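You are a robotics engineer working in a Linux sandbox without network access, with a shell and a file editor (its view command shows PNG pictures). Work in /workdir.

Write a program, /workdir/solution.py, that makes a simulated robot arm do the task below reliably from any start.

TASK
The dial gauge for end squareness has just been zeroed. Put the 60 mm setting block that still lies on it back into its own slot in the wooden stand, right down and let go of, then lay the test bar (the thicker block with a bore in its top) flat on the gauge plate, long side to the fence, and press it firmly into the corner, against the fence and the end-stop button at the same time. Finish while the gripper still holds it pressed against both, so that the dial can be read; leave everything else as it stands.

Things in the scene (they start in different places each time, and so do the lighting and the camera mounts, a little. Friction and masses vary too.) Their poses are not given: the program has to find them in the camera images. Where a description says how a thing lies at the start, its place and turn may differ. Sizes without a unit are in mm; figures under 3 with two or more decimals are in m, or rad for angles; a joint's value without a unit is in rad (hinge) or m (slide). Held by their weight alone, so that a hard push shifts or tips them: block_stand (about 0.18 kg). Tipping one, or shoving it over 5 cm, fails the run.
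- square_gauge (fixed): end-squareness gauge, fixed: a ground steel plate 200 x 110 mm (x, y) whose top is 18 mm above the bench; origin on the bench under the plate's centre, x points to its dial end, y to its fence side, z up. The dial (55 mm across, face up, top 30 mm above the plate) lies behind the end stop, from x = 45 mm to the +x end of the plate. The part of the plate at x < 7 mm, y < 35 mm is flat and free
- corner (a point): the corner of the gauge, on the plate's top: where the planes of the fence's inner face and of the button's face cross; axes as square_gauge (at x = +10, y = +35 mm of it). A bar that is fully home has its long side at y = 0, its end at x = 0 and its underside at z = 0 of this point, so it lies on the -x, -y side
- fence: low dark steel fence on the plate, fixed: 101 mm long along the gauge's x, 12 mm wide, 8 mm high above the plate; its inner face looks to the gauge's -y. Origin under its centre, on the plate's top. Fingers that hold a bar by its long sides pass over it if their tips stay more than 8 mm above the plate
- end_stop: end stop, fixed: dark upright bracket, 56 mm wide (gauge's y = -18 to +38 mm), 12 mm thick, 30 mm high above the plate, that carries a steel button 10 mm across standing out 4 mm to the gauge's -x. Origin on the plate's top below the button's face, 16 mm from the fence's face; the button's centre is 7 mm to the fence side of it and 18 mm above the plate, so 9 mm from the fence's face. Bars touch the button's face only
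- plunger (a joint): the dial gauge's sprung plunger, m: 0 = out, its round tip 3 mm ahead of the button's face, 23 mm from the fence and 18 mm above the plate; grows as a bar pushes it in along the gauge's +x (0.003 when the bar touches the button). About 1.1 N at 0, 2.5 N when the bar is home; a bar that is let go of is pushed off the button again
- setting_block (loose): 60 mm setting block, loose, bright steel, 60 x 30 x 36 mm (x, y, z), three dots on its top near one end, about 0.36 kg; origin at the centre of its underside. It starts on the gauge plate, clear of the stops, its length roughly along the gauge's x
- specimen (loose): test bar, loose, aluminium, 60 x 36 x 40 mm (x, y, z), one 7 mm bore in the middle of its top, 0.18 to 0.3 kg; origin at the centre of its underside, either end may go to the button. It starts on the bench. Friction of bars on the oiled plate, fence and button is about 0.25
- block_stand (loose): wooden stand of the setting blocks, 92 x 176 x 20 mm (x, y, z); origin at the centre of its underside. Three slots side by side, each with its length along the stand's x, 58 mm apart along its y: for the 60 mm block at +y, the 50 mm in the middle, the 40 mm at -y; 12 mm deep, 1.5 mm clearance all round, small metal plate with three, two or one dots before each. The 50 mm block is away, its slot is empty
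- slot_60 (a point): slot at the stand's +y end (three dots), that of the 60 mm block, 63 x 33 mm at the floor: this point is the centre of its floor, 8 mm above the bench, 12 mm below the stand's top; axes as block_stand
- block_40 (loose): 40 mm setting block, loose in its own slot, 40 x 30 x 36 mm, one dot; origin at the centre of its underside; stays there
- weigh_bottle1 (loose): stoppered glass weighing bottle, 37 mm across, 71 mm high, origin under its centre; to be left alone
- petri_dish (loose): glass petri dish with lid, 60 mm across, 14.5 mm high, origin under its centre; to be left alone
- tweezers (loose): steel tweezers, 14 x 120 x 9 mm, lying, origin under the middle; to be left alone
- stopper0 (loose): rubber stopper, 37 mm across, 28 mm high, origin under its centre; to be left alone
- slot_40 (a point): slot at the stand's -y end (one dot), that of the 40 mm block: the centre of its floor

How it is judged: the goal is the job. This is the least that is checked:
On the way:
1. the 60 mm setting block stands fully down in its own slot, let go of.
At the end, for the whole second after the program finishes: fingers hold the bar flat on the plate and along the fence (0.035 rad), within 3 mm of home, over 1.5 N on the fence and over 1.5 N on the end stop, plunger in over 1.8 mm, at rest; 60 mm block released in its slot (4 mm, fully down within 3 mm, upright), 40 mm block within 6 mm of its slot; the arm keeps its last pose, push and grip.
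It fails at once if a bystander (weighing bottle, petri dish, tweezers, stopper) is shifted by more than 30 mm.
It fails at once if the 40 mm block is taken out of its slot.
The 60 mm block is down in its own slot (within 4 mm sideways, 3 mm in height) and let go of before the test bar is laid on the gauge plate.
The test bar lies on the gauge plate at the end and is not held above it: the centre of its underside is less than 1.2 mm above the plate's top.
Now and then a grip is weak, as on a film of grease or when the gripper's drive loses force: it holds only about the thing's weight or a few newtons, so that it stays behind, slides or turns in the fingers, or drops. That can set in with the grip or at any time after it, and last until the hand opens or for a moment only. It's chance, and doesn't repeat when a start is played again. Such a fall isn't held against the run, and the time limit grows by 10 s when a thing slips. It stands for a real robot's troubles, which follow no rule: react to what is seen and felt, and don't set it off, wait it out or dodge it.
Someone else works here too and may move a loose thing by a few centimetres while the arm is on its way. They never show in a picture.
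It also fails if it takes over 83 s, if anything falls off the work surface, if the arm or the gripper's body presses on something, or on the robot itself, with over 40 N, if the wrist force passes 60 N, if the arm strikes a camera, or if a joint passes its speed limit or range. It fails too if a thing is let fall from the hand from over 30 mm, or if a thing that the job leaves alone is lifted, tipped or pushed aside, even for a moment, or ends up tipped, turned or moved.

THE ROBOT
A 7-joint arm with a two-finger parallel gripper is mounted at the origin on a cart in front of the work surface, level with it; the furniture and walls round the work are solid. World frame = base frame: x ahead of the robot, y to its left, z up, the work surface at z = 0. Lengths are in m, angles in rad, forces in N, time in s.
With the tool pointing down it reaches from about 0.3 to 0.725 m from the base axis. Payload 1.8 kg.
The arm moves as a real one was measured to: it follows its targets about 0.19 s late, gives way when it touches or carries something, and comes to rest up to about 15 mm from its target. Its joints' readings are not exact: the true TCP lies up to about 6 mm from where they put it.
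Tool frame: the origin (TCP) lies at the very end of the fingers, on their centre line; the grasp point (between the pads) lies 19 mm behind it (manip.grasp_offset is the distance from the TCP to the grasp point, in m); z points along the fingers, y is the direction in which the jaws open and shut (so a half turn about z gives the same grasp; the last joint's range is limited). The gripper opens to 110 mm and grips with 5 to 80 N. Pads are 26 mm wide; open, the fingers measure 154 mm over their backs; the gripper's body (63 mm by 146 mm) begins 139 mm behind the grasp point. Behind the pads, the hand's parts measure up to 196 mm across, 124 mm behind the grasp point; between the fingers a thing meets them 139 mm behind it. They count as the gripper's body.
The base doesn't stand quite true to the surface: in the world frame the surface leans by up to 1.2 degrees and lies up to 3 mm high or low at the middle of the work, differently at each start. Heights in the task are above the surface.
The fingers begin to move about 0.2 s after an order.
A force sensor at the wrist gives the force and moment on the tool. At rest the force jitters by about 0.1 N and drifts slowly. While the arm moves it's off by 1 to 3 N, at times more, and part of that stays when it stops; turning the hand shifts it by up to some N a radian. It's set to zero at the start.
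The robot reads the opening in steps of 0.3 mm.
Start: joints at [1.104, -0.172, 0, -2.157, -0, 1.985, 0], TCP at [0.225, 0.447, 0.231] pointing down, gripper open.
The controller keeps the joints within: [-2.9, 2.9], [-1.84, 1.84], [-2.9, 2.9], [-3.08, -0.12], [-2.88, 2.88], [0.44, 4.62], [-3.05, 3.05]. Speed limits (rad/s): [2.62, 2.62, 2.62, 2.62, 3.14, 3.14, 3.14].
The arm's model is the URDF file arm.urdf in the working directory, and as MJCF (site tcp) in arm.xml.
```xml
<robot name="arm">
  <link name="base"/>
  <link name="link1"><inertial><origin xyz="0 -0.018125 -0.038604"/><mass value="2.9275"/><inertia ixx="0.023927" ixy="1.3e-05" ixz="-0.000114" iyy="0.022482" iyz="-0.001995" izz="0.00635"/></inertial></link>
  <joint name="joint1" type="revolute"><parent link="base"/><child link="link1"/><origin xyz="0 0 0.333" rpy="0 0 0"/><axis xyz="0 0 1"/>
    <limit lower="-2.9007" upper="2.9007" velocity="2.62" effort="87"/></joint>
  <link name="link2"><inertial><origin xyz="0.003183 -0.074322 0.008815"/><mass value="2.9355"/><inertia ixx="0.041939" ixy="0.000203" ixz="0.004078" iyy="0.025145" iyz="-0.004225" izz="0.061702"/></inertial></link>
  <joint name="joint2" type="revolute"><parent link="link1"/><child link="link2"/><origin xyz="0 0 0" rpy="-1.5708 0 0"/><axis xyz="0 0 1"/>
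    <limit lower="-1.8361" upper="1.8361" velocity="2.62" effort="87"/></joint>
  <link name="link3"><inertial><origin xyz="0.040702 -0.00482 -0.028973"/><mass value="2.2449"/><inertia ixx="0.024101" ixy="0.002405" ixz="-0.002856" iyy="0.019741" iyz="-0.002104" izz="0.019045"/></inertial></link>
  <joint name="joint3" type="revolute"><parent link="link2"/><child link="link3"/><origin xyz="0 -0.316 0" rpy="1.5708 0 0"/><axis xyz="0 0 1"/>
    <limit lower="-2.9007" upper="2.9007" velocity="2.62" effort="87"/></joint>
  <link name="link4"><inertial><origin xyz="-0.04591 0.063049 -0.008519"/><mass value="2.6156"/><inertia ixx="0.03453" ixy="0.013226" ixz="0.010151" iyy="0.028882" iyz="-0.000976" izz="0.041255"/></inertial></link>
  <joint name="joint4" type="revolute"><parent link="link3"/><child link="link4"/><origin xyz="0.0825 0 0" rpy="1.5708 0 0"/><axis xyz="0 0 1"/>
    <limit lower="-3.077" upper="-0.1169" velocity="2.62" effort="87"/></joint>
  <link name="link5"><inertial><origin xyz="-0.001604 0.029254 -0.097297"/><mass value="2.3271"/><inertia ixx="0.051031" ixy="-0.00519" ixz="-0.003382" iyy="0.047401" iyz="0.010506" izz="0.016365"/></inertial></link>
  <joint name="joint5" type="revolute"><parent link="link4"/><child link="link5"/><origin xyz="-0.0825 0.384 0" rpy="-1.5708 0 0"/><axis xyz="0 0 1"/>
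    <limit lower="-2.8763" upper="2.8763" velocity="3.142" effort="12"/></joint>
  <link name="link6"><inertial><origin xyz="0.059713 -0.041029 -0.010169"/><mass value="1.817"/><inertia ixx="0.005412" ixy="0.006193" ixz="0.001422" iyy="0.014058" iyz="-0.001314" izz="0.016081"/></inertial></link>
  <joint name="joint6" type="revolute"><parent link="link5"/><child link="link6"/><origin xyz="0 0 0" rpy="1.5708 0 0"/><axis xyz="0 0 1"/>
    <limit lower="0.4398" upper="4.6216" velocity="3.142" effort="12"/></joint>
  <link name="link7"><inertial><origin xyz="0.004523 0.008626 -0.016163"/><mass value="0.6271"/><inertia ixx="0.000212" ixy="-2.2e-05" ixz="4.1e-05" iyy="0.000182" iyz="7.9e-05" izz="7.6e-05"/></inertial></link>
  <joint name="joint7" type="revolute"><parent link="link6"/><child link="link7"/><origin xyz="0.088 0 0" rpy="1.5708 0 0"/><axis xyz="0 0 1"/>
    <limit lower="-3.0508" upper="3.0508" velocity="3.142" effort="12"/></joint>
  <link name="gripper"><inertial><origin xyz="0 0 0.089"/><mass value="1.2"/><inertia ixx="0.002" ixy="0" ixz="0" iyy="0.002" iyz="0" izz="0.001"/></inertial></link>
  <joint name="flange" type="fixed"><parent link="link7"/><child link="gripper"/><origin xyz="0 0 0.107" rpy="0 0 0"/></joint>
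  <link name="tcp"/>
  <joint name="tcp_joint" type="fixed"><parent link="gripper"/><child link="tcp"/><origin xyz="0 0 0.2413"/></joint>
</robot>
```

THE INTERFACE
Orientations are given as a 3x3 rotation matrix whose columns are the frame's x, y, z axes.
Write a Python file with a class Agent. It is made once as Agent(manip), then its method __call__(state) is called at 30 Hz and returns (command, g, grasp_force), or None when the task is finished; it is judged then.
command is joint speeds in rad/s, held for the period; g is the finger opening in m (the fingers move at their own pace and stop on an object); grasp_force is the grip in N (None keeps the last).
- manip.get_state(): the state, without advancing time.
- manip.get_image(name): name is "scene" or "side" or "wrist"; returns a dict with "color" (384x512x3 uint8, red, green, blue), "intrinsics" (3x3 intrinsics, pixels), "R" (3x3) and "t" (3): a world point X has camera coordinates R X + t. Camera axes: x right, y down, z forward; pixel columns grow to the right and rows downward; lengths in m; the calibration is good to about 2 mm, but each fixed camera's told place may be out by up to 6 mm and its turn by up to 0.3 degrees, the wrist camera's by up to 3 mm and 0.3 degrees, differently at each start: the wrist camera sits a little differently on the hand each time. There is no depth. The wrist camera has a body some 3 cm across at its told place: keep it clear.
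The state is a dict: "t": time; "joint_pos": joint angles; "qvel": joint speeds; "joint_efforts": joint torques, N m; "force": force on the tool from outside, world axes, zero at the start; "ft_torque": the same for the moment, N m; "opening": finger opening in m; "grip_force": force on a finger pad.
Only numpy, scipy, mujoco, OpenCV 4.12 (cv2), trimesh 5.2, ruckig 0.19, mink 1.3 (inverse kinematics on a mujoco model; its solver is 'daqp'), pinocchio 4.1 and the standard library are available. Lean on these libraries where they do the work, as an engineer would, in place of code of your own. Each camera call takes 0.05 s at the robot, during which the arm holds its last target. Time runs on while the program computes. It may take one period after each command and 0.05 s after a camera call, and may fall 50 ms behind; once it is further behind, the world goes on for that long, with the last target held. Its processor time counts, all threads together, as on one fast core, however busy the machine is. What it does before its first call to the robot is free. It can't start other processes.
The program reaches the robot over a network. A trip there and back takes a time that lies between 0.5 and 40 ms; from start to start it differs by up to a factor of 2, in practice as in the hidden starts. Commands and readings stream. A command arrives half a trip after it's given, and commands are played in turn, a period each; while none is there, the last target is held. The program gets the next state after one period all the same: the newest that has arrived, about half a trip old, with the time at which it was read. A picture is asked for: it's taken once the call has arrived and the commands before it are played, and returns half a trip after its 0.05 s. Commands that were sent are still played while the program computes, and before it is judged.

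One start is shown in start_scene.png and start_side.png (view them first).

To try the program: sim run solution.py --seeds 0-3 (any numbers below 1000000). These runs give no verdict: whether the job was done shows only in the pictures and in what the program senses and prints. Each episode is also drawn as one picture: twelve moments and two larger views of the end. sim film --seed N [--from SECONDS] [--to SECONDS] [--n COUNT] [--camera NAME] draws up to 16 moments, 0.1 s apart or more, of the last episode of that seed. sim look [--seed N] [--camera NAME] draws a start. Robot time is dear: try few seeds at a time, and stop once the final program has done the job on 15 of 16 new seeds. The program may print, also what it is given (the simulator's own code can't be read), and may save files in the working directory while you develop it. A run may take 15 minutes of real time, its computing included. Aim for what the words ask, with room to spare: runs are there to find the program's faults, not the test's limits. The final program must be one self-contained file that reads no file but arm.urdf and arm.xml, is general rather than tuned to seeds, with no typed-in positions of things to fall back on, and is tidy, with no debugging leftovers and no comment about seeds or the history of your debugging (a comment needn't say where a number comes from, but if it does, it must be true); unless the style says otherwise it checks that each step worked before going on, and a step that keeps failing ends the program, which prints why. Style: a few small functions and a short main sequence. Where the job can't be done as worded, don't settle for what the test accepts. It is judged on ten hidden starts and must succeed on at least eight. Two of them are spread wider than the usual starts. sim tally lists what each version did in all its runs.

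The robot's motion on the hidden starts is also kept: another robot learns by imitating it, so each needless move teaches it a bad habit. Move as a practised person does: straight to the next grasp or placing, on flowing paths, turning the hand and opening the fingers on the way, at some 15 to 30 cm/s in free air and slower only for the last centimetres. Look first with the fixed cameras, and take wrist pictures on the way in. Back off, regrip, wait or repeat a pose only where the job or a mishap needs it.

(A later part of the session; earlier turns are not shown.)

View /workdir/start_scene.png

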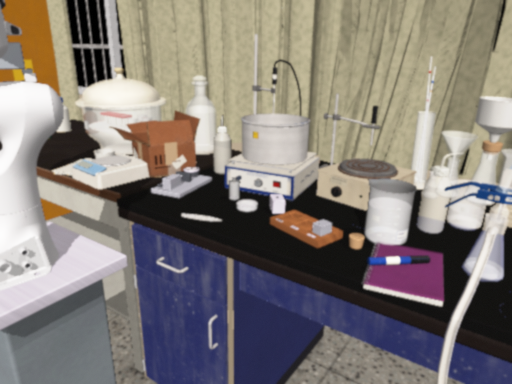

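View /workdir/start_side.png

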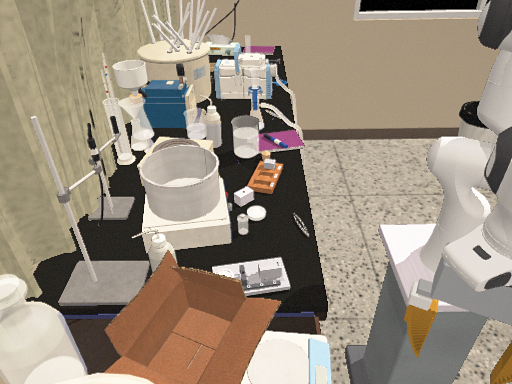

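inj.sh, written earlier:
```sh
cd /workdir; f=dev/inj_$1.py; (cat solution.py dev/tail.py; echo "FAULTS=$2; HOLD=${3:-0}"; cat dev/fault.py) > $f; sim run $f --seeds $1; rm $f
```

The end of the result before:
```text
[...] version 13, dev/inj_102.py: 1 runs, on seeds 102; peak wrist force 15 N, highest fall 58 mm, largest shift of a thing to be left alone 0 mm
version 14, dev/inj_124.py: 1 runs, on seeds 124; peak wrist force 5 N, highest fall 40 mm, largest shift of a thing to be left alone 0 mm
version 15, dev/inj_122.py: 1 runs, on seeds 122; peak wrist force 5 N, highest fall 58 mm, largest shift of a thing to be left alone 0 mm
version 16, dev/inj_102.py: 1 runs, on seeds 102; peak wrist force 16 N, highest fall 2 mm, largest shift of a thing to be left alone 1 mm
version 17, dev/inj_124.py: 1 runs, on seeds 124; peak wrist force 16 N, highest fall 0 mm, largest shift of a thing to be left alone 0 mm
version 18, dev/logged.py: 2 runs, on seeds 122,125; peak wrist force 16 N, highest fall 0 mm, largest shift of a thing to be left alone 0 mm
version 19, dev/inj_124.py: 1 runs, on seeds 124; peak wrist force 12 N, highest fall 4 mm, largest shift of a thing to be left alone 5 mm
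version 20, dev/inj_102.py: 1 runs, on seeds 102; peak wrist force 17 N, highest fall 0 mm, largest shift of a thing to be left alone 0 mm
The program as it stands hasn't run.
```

```bash
cd /workdir && sed -n 312,490p solution.py
```

```bash
cd /workdir && export OMP_NUM_THREADS=1; python3 dev/show.py 33511 8 20; cat dev/inj.sh; cat dev/tail.py; ls -t pics | head
```

```text
        self.model = pin.buildModelFromUrdf("arm.urdf")
        self.data = self.model.createData()
        state = manip.get_state()
        self.steady_force = state["force"]
        self.sense(state)
        self.joints = self.target = state["joint_pos"].copy()
        self.goal, self.strokes = coords(self.hand), []
        self.trim = np.zeros(7)         # integrated torque that takes out the tracking error
        self.sliding = np.zeros(7)      # direction in which each joint's friction is made up for
        self.push = np.zeros(3)         # force that the hand is to exert
        self.yielding = False           # leave the hand's place to the push, and steer only its turn
        self.opening = state["opening"]

    def sense(self, state):
        self.state, self.now, self.hand = state, state["t"], self.forward(state["joint_pos"])
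        self.steady_force = 0.75 * self.steady_force + 0.25 * state["force"]

    def forward(self, joints):
        pin.framesForwardKinematics(self.model, self.data, joints)
        return self.data.oMf[self.model.getFrameId("tcp")] * FLIP

    def jacobian(self, joints, frame="tcp"):
        return pin.computeFrameJacobian(self.model, self.data, joints, self.model.getFrameId(frame),
                                        pin.LOCAL_WORLD_ALIGNED)

    def correction(self, joints, wanted, mask=1.0):
        """Joint change that takes the hand to the wanted coordinates."""
        hand = self.forward(joints)
        error = np.r_[wanted[:3] - hand.translation, pin.log3(pose(*wanted).rotation @ hand.rotation.T)]
        return np.insert(np.linalg.solve(self.jacobian(joints)[:, STEERED], error * mask), 2, 0)

    def reference(self, time):
        wanted = self.goal.copy()
        for start, length, change in self.strokes:
            u = min(max((time - start) / length, 0), 1)
            wanted -= change * (1 - u**3 * (10 - 15 * u + 6 * u * u))
        return wanted

    def stroke(self, change, length, delay=0.0):
        """Add a minimum-jerk change of the coordinates that takes `length` seconds."""
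        self.strokes = [s for s in self.strokes if s[0] + s[1] > self.now - 1]
        self.strokes.append((self.now + delay, length, change))
        self.goal = self.goal + change

    def time_left(self):
        return max([start + length - self.now for start, length, _ in self.strokes], default=0.0)

    def move(self, goal, length=0.0):
        """Blend a move to the goal into whatever is under way."""
        change = goal - self.goal
        self.stroke(change, length or duration(change))

    def travel(self, goal, height):
        """To the height, across and down to the goal in one arc; a short way is not worth the climb."""
        across = goal - self.goal
        across[2] = 0
        top = max(goal[2], height if np.linalg.norm(across[:2]) > 0.05 else self.goal[2])
        across[2] = min(top - self.goal[2], 0)
        rise, fall = vertical(max(top - self.goal[2], 0)), vertical(goal[2] - top)
        start = 0.3 * duration(rise) if rise[2] > 5 * MM else 0.0
        wrist_turn = np.arctan2(goal[1], goal[0]) - np.arctan2(self.goal[1], self.goal[0]) - across[5]
        length = max(duration(across), 0.2 + 1.05 * abs(wrist_turn))
        self.stroke(rise, duration(rise))
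        self.stroke(across, length, start)
        self.stroke(fall, max(duration(fall), 0.35 * length), start + 0.68 * length)

    def halt(self, length=0.3):
        """Drop all strokes and brake smoothly within `length` seconds."""
        here = self.reference(self.now)
        speed = (self.reference(self.now + DT) - self.reference(self.now - DT)) / (2 * DT)
        change = speed * 2 * length / 1.875     # the second half of a stroke that peaks at this speed
        self.goal, self.strokes = here + change / 2, [(self.now - length, 2 * length, change)]

    def advance(self):
        """Move the reference joints on by a period; return their speeds and accelerations."""
        path = []
        for ahead in range(3):
            wanted, joints = self.reference(self.now + ahead * DT), self.joints
            for _ in range(2):
                joints = joints + self.correction(joints, wanted)
            path.append(joints)
        before, self.joints, after = path
        if np.minimum(after - self.model.lowerPositionLimit, self.model.upperPositionLimit - after).min() < 0.03:
            raise Failure("the move would take a joint to the end of its range")
        return (after - before) / (2 * DT), (after - 2 * self.joints + before) / DT**2

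    def command(self):
        """Joint speeds that put the servo's target where it yields the torques which the motion needs."""
        speed, acceleration = self.advance()
        error = self.correction(self.state["joint_pos"], self.reference(self.now - LAG),
                                [0, 0, 0, 1, 1, 1] if self.yielding else [1, 1, 1, 0.7, 0.7, 1])
        flange = self.jacobian(self.joints, "gripper")
        spring = JOINT_SPRING + flange.T * FLANGE_SPRING @ flange
        damper = JOINT_DAMPER + flange.T * FLANGE_DAMPER @ flange
        self.trim = self.trim + 2.6 * DT * spring @ np.clip(error, -0.006, 0.006) / (1 + speed @ speed / 0.08**2)
        self.sliding += 0.6 * (np.tanh((speed + 6 * error) / 0.004) - self.sliding)
        torque = (pin.crba(self.model, self.data, self.joints) @ acceleration + damper @ speed + BIAS + self.trim
                  + 0.85 * FRICTION * self.sliding + self.jacobian(self.joints)[:3].T @ self.push)
        target = self.joints + np.linalg.solve(spring, torque) + 0.35 * error
        speeds = (target - self.target) / DT
        speeds /= max(abs(speeds).max() / MAX_JOINT_SPEED, 1)
        self.target = self.target + speeds * DT
        return speeds


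# ---------------------------------------------------------------- scene

SLOT = pose(0, 58 * MM, 8 * MM)                         # in the stand
SEATED = SLOT * pose(-0.5 * MM, -0.3 * MM, -1.5 * MM)   # where the camera sees a block midway between its walls
HOME = pose(-20 * MM, 17 * MM, 18 * MM)                 # in the gauge: the bar in the corner,
LANDING = pose(-7 * MM, -3.5 * MM) * HOME               # the bar just clear of plunger and fence,
SPARE = pose(-45 * MM, 0, 18 * MM)                      # and the middle of the plate's free part
SEEN_IN_HAND, SEEN_SLID = 0.45, 0.62                    # least support for a held thing, in place or shifted
FINGER = np.array([(x, y, z) for y, z in [(0, 0), (4, 0), (24, 38), (46, 87), (50, 175), (0, 175)]
                   for x in (-14, 14)]) * MM            # hull of one finger, from the middle of its tip


@dataclass
class Thing:
    name: str
    shape: Shape
    reach: float                        # a search looks this far from the last known pose,
    yaws: np.ndarray                    # and tries these turns
    needs: float                        # least support for a sighting
    weight: float = 0.0                 # of the things that get carried
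    pose: pin.SE3 = None
    support: float = 0.0                # in the last picture
    fell: bool = False                  # and so may not be lying flat


class Scene:
    """Where the things are, kept up to date from pictures."""

    def __init__(self, manip, arm):
        self.manip, self.arm = manip, arm
        either_way = np.r_[span(0.5, 0.1), np.pi + span(0.5, 0.1)]
        self.gauge = Thing("gauge", GAUGE, reach=0.04, yaws=span(0.1, 0.05), needs=0.45)
        self.stand = Thing("stand", STAND, reach=0.075, yaws=span(0.3, 0.06), needs=0.47)
        self.block = Thing("setting block", BLOCK, reach=0.05, yaws=either_way, needs=0.5, weight=3.5)
        self.bar = Thing("test bar", BAR, reach=0.075, yaws=span(0.6, 0.12), needs=0.58, weight=2.4)
        self.held = self.grip = None    # the thing in the hand, and its pose in the hand frame
        self.mount = None               # the hand's pose in the wrist camera's frame

    def shoot(self, camera):
        shot = self.manip.get_image(camera)
        self.arm.sense(self.manip.get_state())
        return shot

    def survey(self):
        """Find the things roughly with the fixed cameras, and learn how the wrist camera is mounted."""
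        views, shot = [View(self.shoot(name)) for name in ("side", "scene")], self.shoot("wrist")
        self.mount = pin.SE3(shot["R"], shot["t"]) * self.arm.hand
        for thing, yaws, colours in [(self.stand, span(1.2, 0.08), WOOD),
                                     (self.gauge, span(1.2, 0.08), ANY_COLOUR),
                                     (self.bar, span(1.6, 0.2), METAL)]:
            thing.pose, support = spot(thing.shape, *views, yaws, colours)
            if support < 0.35:
                raise Failure(f"the fixed cameras do not show the {thing.name}")
            for view in views:
                view.cover(place(thing.pose, thing.shape.corners), 1)
        self.block.pose = self.gauge.pose * SPARE       # it lies on the plate; the wrist camera will tell where

    def picture(self, just_gripped=False):
        """A wrist view with the hand covered up; it also brings the pose of a held thing up to date."""
        shot = self.shoot("wrist")
        view, hand = View(shot), pin.SE3(shot["R"], shot["t"]).actInv(self.mount)
        for side in (1, -1):
            view.cover(place(hand, (FINGER + [0, self.arm.state["opening"] / 2, 0]) * [1, side, 1]), 5)
        if self.held:
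            self.check_grip(view, hand, just_gripped)
            view.cover(place(self.held.pose, self.held.shape.corners), 5)
        return view

    def check_grip(self, view, hand, just_gripped):
        """Closing fingers shift a thing sideways; later it can only slide along them, which moves its dots."""
        shape, expected, needs = self.held.shape, hand * self.grip, SEEN_IN_HAND
        if just_gripped:
            shifts, slack = grid(span(0.01, 0.002), span(0.004, 0.002), [0]), [0.005, 0.003, 0.0005]
        else:
```

```text
7 8.81 z104 BLOCK(h) [  0.1  -1.1 -18.5  -0.2   1.8  -0.9] 0.71 STAND [471.4  26.9   3.1   2.6  20.4  66.8] 0.70
8 9.16 z82 BLOCK(h) [ -0.1  -1.  -18.8  -0.2   2.3  -1. ] 0.69 STAND [472.3  27.4   3.5   2.   20.8  67. ] 0.73
9 9.31 z69 BLOCK(h) [  0.1  -0.9 -18.4  -0.2   2.5  -0.3] 0.67 STAND [472.4  27.6   3.4   1.7  20.7  67.4] 0.71
10 10.53 z39 STAND [472.5  28.    3.    1.3  20.3  64.8] 0.68 BLOCK [470.   80.   18.5   1.8  20.   -5.7] 0.24
11 11.67 z126 BLOCK [459.4  80.3  18.7   1.1  20.2 -25.8] 0.58
12 11.85 z127 STAND [472.5  27.7   4.    1.9  20.2  61.9] 0.85 BLOCK [459.5  80.3  19.7   1.2  20.2 -20.1] 0.56
13 12.20 z132 STAND [472.3  27.3   3.8   2.1  20.   61.7] 0.84 BLOCK [461.   79.7  19.5   1.4  20.2 -15.3] 0.52
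14 12.55 z98 STAND [472.4  27.4   3.6   1.8  20.6  62.8] 0.79 BLOCK [463.8  79.6  19.2   1.8  20.2  -3.1] 0.52
15 14.03 z37 STAND [472.9  24.1   3.4   4.3  20.5  59.2] 0.67 BLOCK [  413.1    76.8    -0.1    -3.3   -19.8 -3061.5] 0.47
16 15.18 z130 BLOCK [ 339.   103.3    1.5   -1.5  -20.  3125.4] 0.31
17 16.26 z238 BLOCK [ 257.5  102.1    3.2   -1.3   20.3 -143.5] 0.34
cd /workdir; f=dev/inj_$1.py; (cat solution.py dev/tail.py; echo "FAULTS=$2; HOLD=${3:-0}"; cat dev/fault.py) > $f; sim run $f --seeds $1; rm $f


# ---- development logging
import pickle, time, os, traceback
np.set_printoptions(precision=2, suppress=True, linewidth=200)
LOG = dict(ticks=[], shots=[], finds=[])
_Agent, _shoot, _find = Agent, Scene.shoot, find
def shoot(self, camera):
    s = _shoot(self, camera); LOG['shots'].append(dict(s, name=camera, time=self.arm.now, opening=self.arm.state['opening'], held=self.held and self.held.name)); return s
Scene.shoot = shoot
def find(shape, view, hunch, turns, shifts, slack):
    r = _find(shape, view, hunch, turns, shifts, slack)
    name = [n for n in ('GAUGE', 'STAND', 'BLOCK', 'BAR') if globals()[n] is shape]
    LOG['finds'].append(dict(shot=len(LOG['shots']) - 1, name=name[0] if name else '?', T=r[0].homogeneous, support=r[1], clear=np.packbits(view.clear), hunch=hunch.homogeneous, slack=slack)); return r
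class Agent(_Agent):
    def __call__(self, state):
        t0 = time.process_time()
        try: out = super().__call__(state)
        except Exception: traceback.print_exc(); print(traceback.format_exc()); out = None
        a = self.arm
        LOG['ticks'].append(dict(a.state, hand=coords(a.hand), ref=a.reference(a.now - LAG), target=a.target, push=a.push.copy(), cpu=time.process_time() - t0, g=a.opening, trim=a.trim.copy()))
        if out is None:
            key = '%05d' % (abs(LOG['shots'][0]['t'][0]) * 1e6 % 1e5)
            pickle.dump(LOG, open('/workdir/data/run_%s.pkl' % key, 'wb')); print('log', key)
        return out

_in_slot, _in_corner = Scene.block_in_slot, Scene.bar_in_corner
def _a(s):
    print('slot', coords((s.stand.pose * SEATED).actInv(s.block.pose)) * 1e3, round(s.block.support, 2)); return _in_slot(s)
def _b(s):
    print('home', coords((s.gauge.pose * HOME).actInv(s.bar.pose)) * 1e3, round(s.bar.support, 2), 'felt', (JOB[0].unloaded - s.arm.state['force']) @ s.gauge.pose.rotation); return _in_corner(s)
Scene.block_in_slot, Scene.bar_in_corner = _a, _b
_check = Scene.check_grip
def _c(s, view, hand, jg):
    n = len(LOG['finds']); _check(s, view, hand, jg); del LOG['finds'][n:]
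    LOG['finds'].append(dict(shot=len(LOG['shots']) - 1, name='BAR' if s.held is s.bar else 'BLOCK', T=s.held.pose.homogeneous, support=s.held.support, clear=np.packbits(view.clear), slack=[0]))
Scene.check_grip = _c

JOB=[]; _init=Job.__init__
def _i(s,*a): _init(s,*a); JOB.append(s)
Job.__init__=_i
views.png
plot.png
film_82_102.png
film_83_124.png
t.png
p2.png
film_81_125.png
film_81_122.png
film_79_124.png
film_78_102.png
```

View /workdir/pics/views.png

View /workdir/pics/film_83_124.png

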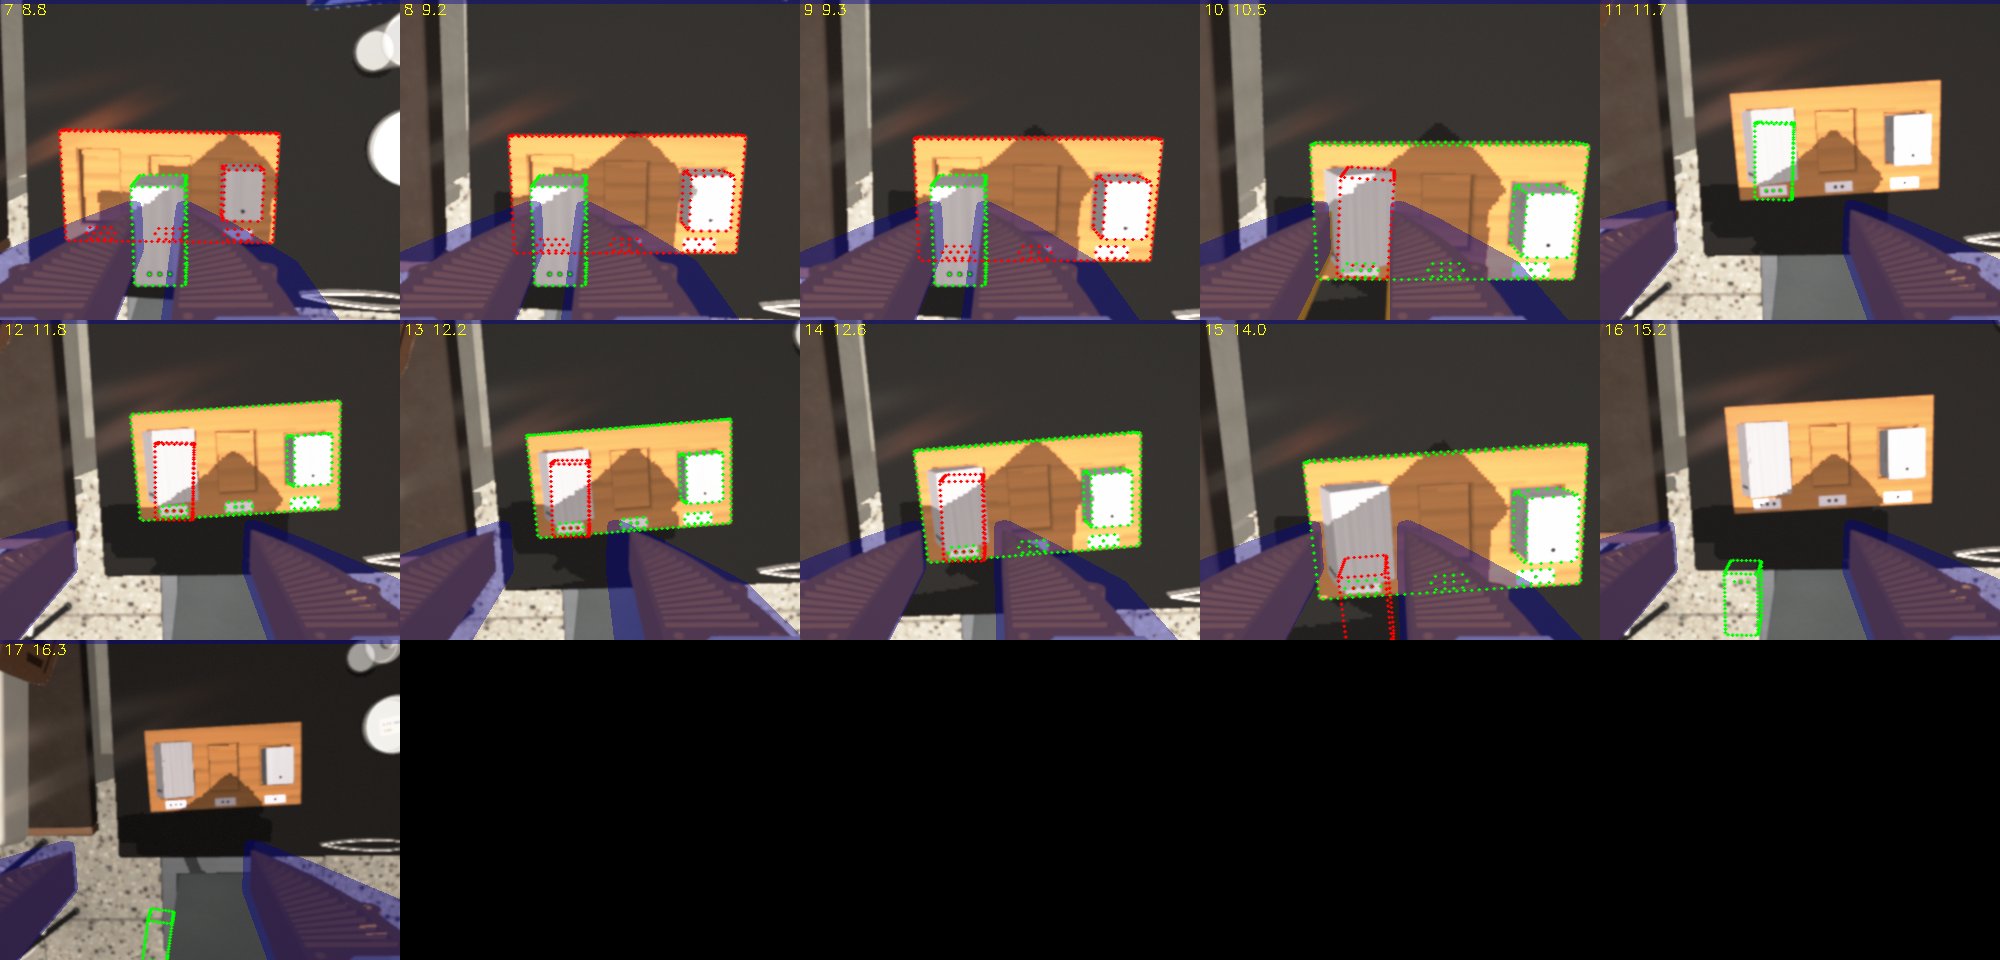

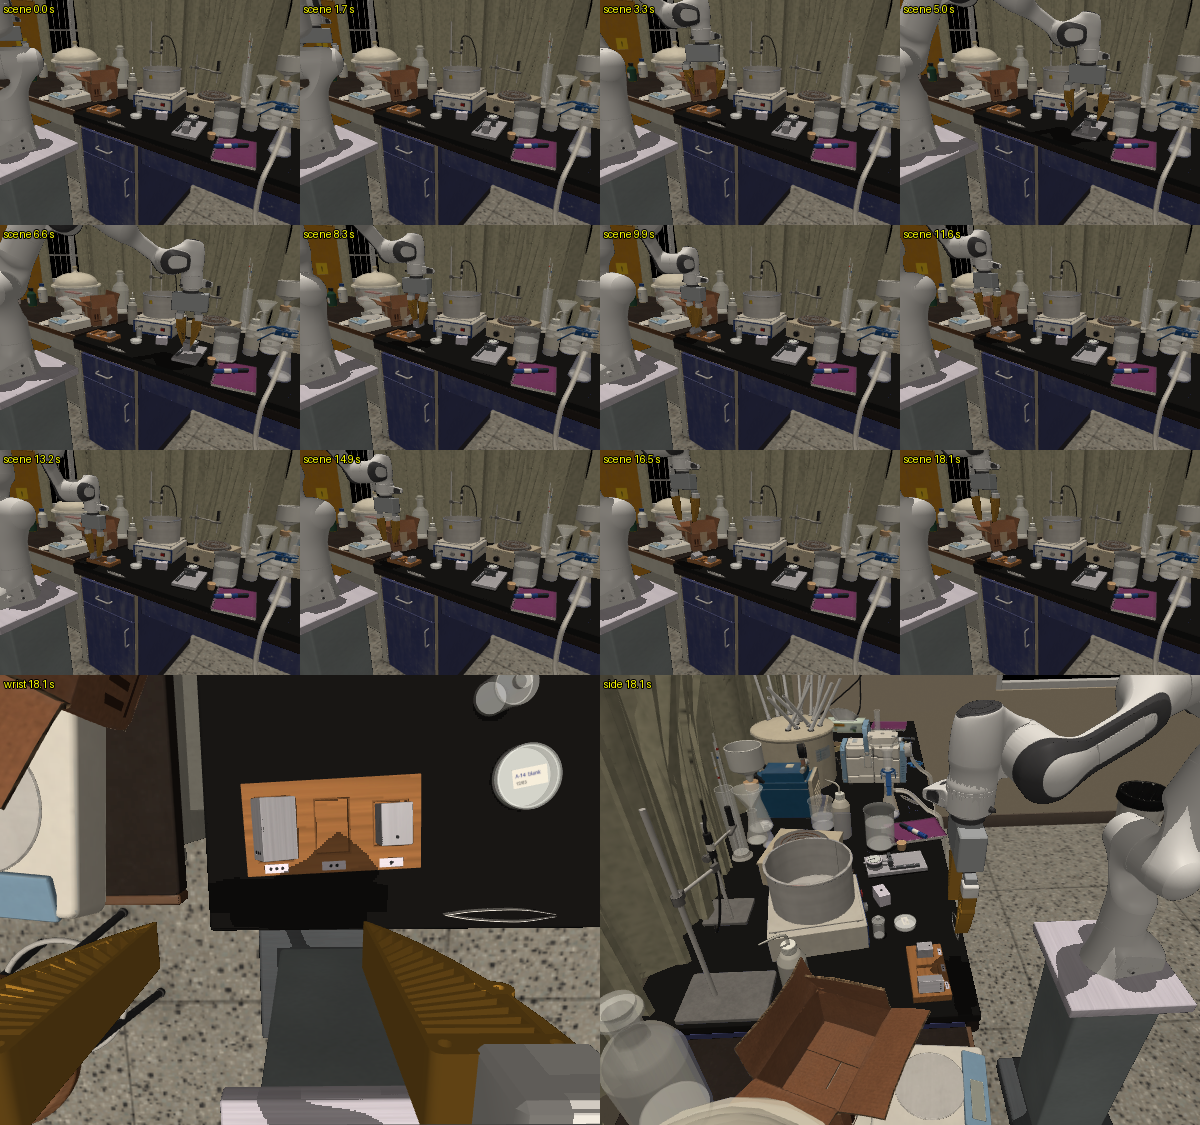

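```bash
cd /workdir && export OMP_NUM_THREADS=1; KEYS=$(ls data | grep run_ | sed 's/run_//;s/.pkl//' | tr '\n' ' '); python3 dev/stress.py 31227 2>&1 | tail -20; python3 dev/show.py 31227 | head -30
```

```text
31227 survey err gauge [ 5.76  1.51  1.07 -2.52 -1.3  53.84] stand [  1.15   1.47  -7.22   2.35  -4.08 -13.26]
   10 STAND miss [  40.45  -53.32   -0.02    0.      0.   -213.22] 0.40 vs 0.66 [  40.45  -53.32   -0.02 -213.22]
   11 BAR miss [ 22.55  22.68  -0.02   0.     0.   122.19] 0.28 vs 0.55 [ 22.55  22.68  -0.02 122.19]
   11 BAR miss [ 12.86  -4.26  -4.25   0.     0.   160.55] 0.56 vs 0.55 [ 12.86  -4.26  -4.25 160.55]
   11 BAR miss [ 51.54  34.48  -2.34   0.     0.   239.84] 0.56 vs 0.55 [ 51.54  34.48  -2.34 239.84]
   11 BAR miss [ 33.24  19.68   0.1    0.     0.   206.92] 0.57 vs 0.55 [ 33.24  19.68   0.1  206.92]
   11 BAR miss [ -62.23  -12.06    1.36    0.      0.   -103.04] 0.58 vs 0.55 [ -62.23  -12.06    1.36 -103.04]
   11 BAR miss [ 26.55 -34.12  -8.81   0.     0.   -54.31] 0.53 vs 0.55 [ 26.55 -34.12  -8.81 -54.31]
GAUGE 18 good/wrong/miss/ms [ 1.   0.   0.  25.3]
BLOCK 24 good/wrong/miss/ms [ 1.   0.   0.  22.7]
STAND 24 good/wrong/miss/ms [ 0.96  0.    0.04 32.05]
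BAR 12 good/wrong/miss/ms [ 0.5   0.    0.5  22.68]
3 3.97 z98 GAUGE [ 505.  -398.9   -0.9    5.     2.3 -154.7] 0.92 BLOCK [ 458.1 -389.2   17.2    5.     2.2 -219.8] 0.65
4 4.32 z84 GAUGE [ 504.4 -398.7   -1.     3.5    2.4 -154.1] 0.93 BLOCK [ 457.1 -388.6   17.     3.3    2.7 -213.1] 0.77
5 4.60 z74 GAUGE [ 504.2 -398.5   -1.     0.1    3.  -153.7] 0.89 BLOCK [ 456.9 -388.8   17.1    0.2    3.  -219.7] 0.76
6 5.55 z36 BLOCK(h) [  0.2  -0.2 -19.    0.   -0.2   0.1] 0.70
7 7.70 z106 BLOCK(h) [  0.3  -0.2 -18.9   0.1  -0.1   0.1] 0.70 STAND [499.1 -11.3   7.6   0.9   2.6 205. ] 0.80
8 8.05 z89 BLOCK(h) [  0.2  -0.2 -18.9   0.1   0.   -0.1] 0.69 STAND [500.1 -11.1   7.6   0.9   2.9 206.2] 0.73
9 8.20 z74 BLOCK(h) [  0.2  -0.2 -18.9   0.1   0.2  -0. ] 0.72 STAND [500.5 -10.8   7.6   0.6   2.8 205.9] 0.72
10 9.77 z32 STAND [500.9 -10.    7.5   0.5   2.6 206. ] 0.66 BLOCK [488.6  45.4  12.9   1.9   2.3 202.4] 0.82
11 11.03 z87 BAR [ 452.1 -163.3    4.8    1.6    2.3  324.7] 0.55
12 11.38 z81 BAR [ 451.  -163.2    2.8    1.5    1.9  303.7] 0.94
13 12.32 z21 BAR(h) [  0.7  -0.4 -17.7   0.   -1.1  -0.2] 0.91
14 13.68 z107 BAR(h) [  0.6  -0.3 -18.3   0.1  -1.8  -0.4] 0.77 GAUGE [ 505.2 -399.6   -0.8    1.4    2.4 -155.9] 0.85
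15 14.06 z91 BAR(h) [  0.1   0.3 -19.6   0.   -1.6  -0.3] 0.70 GAUGE [ 504.3 -399.2   -0.7    2.4    1.  -154.7] 0.87
16 14.21 z72 BAR(h) [ -0.2   0.5 -20.7   0.   -1.5  -0.4] 0.66 GAUGE [ 504.6 -399.1   -0.6    3.    -0.4 -153.9] 0.84
17 16.86 z37 BAR(h) [ -0.7  -0.  -21.5  -0.1  -0.2  -0.7] 0.63 GAUGE [ 505.7 -398.2   -0.3    5.8   -1.7 -153.8] 0.82
```

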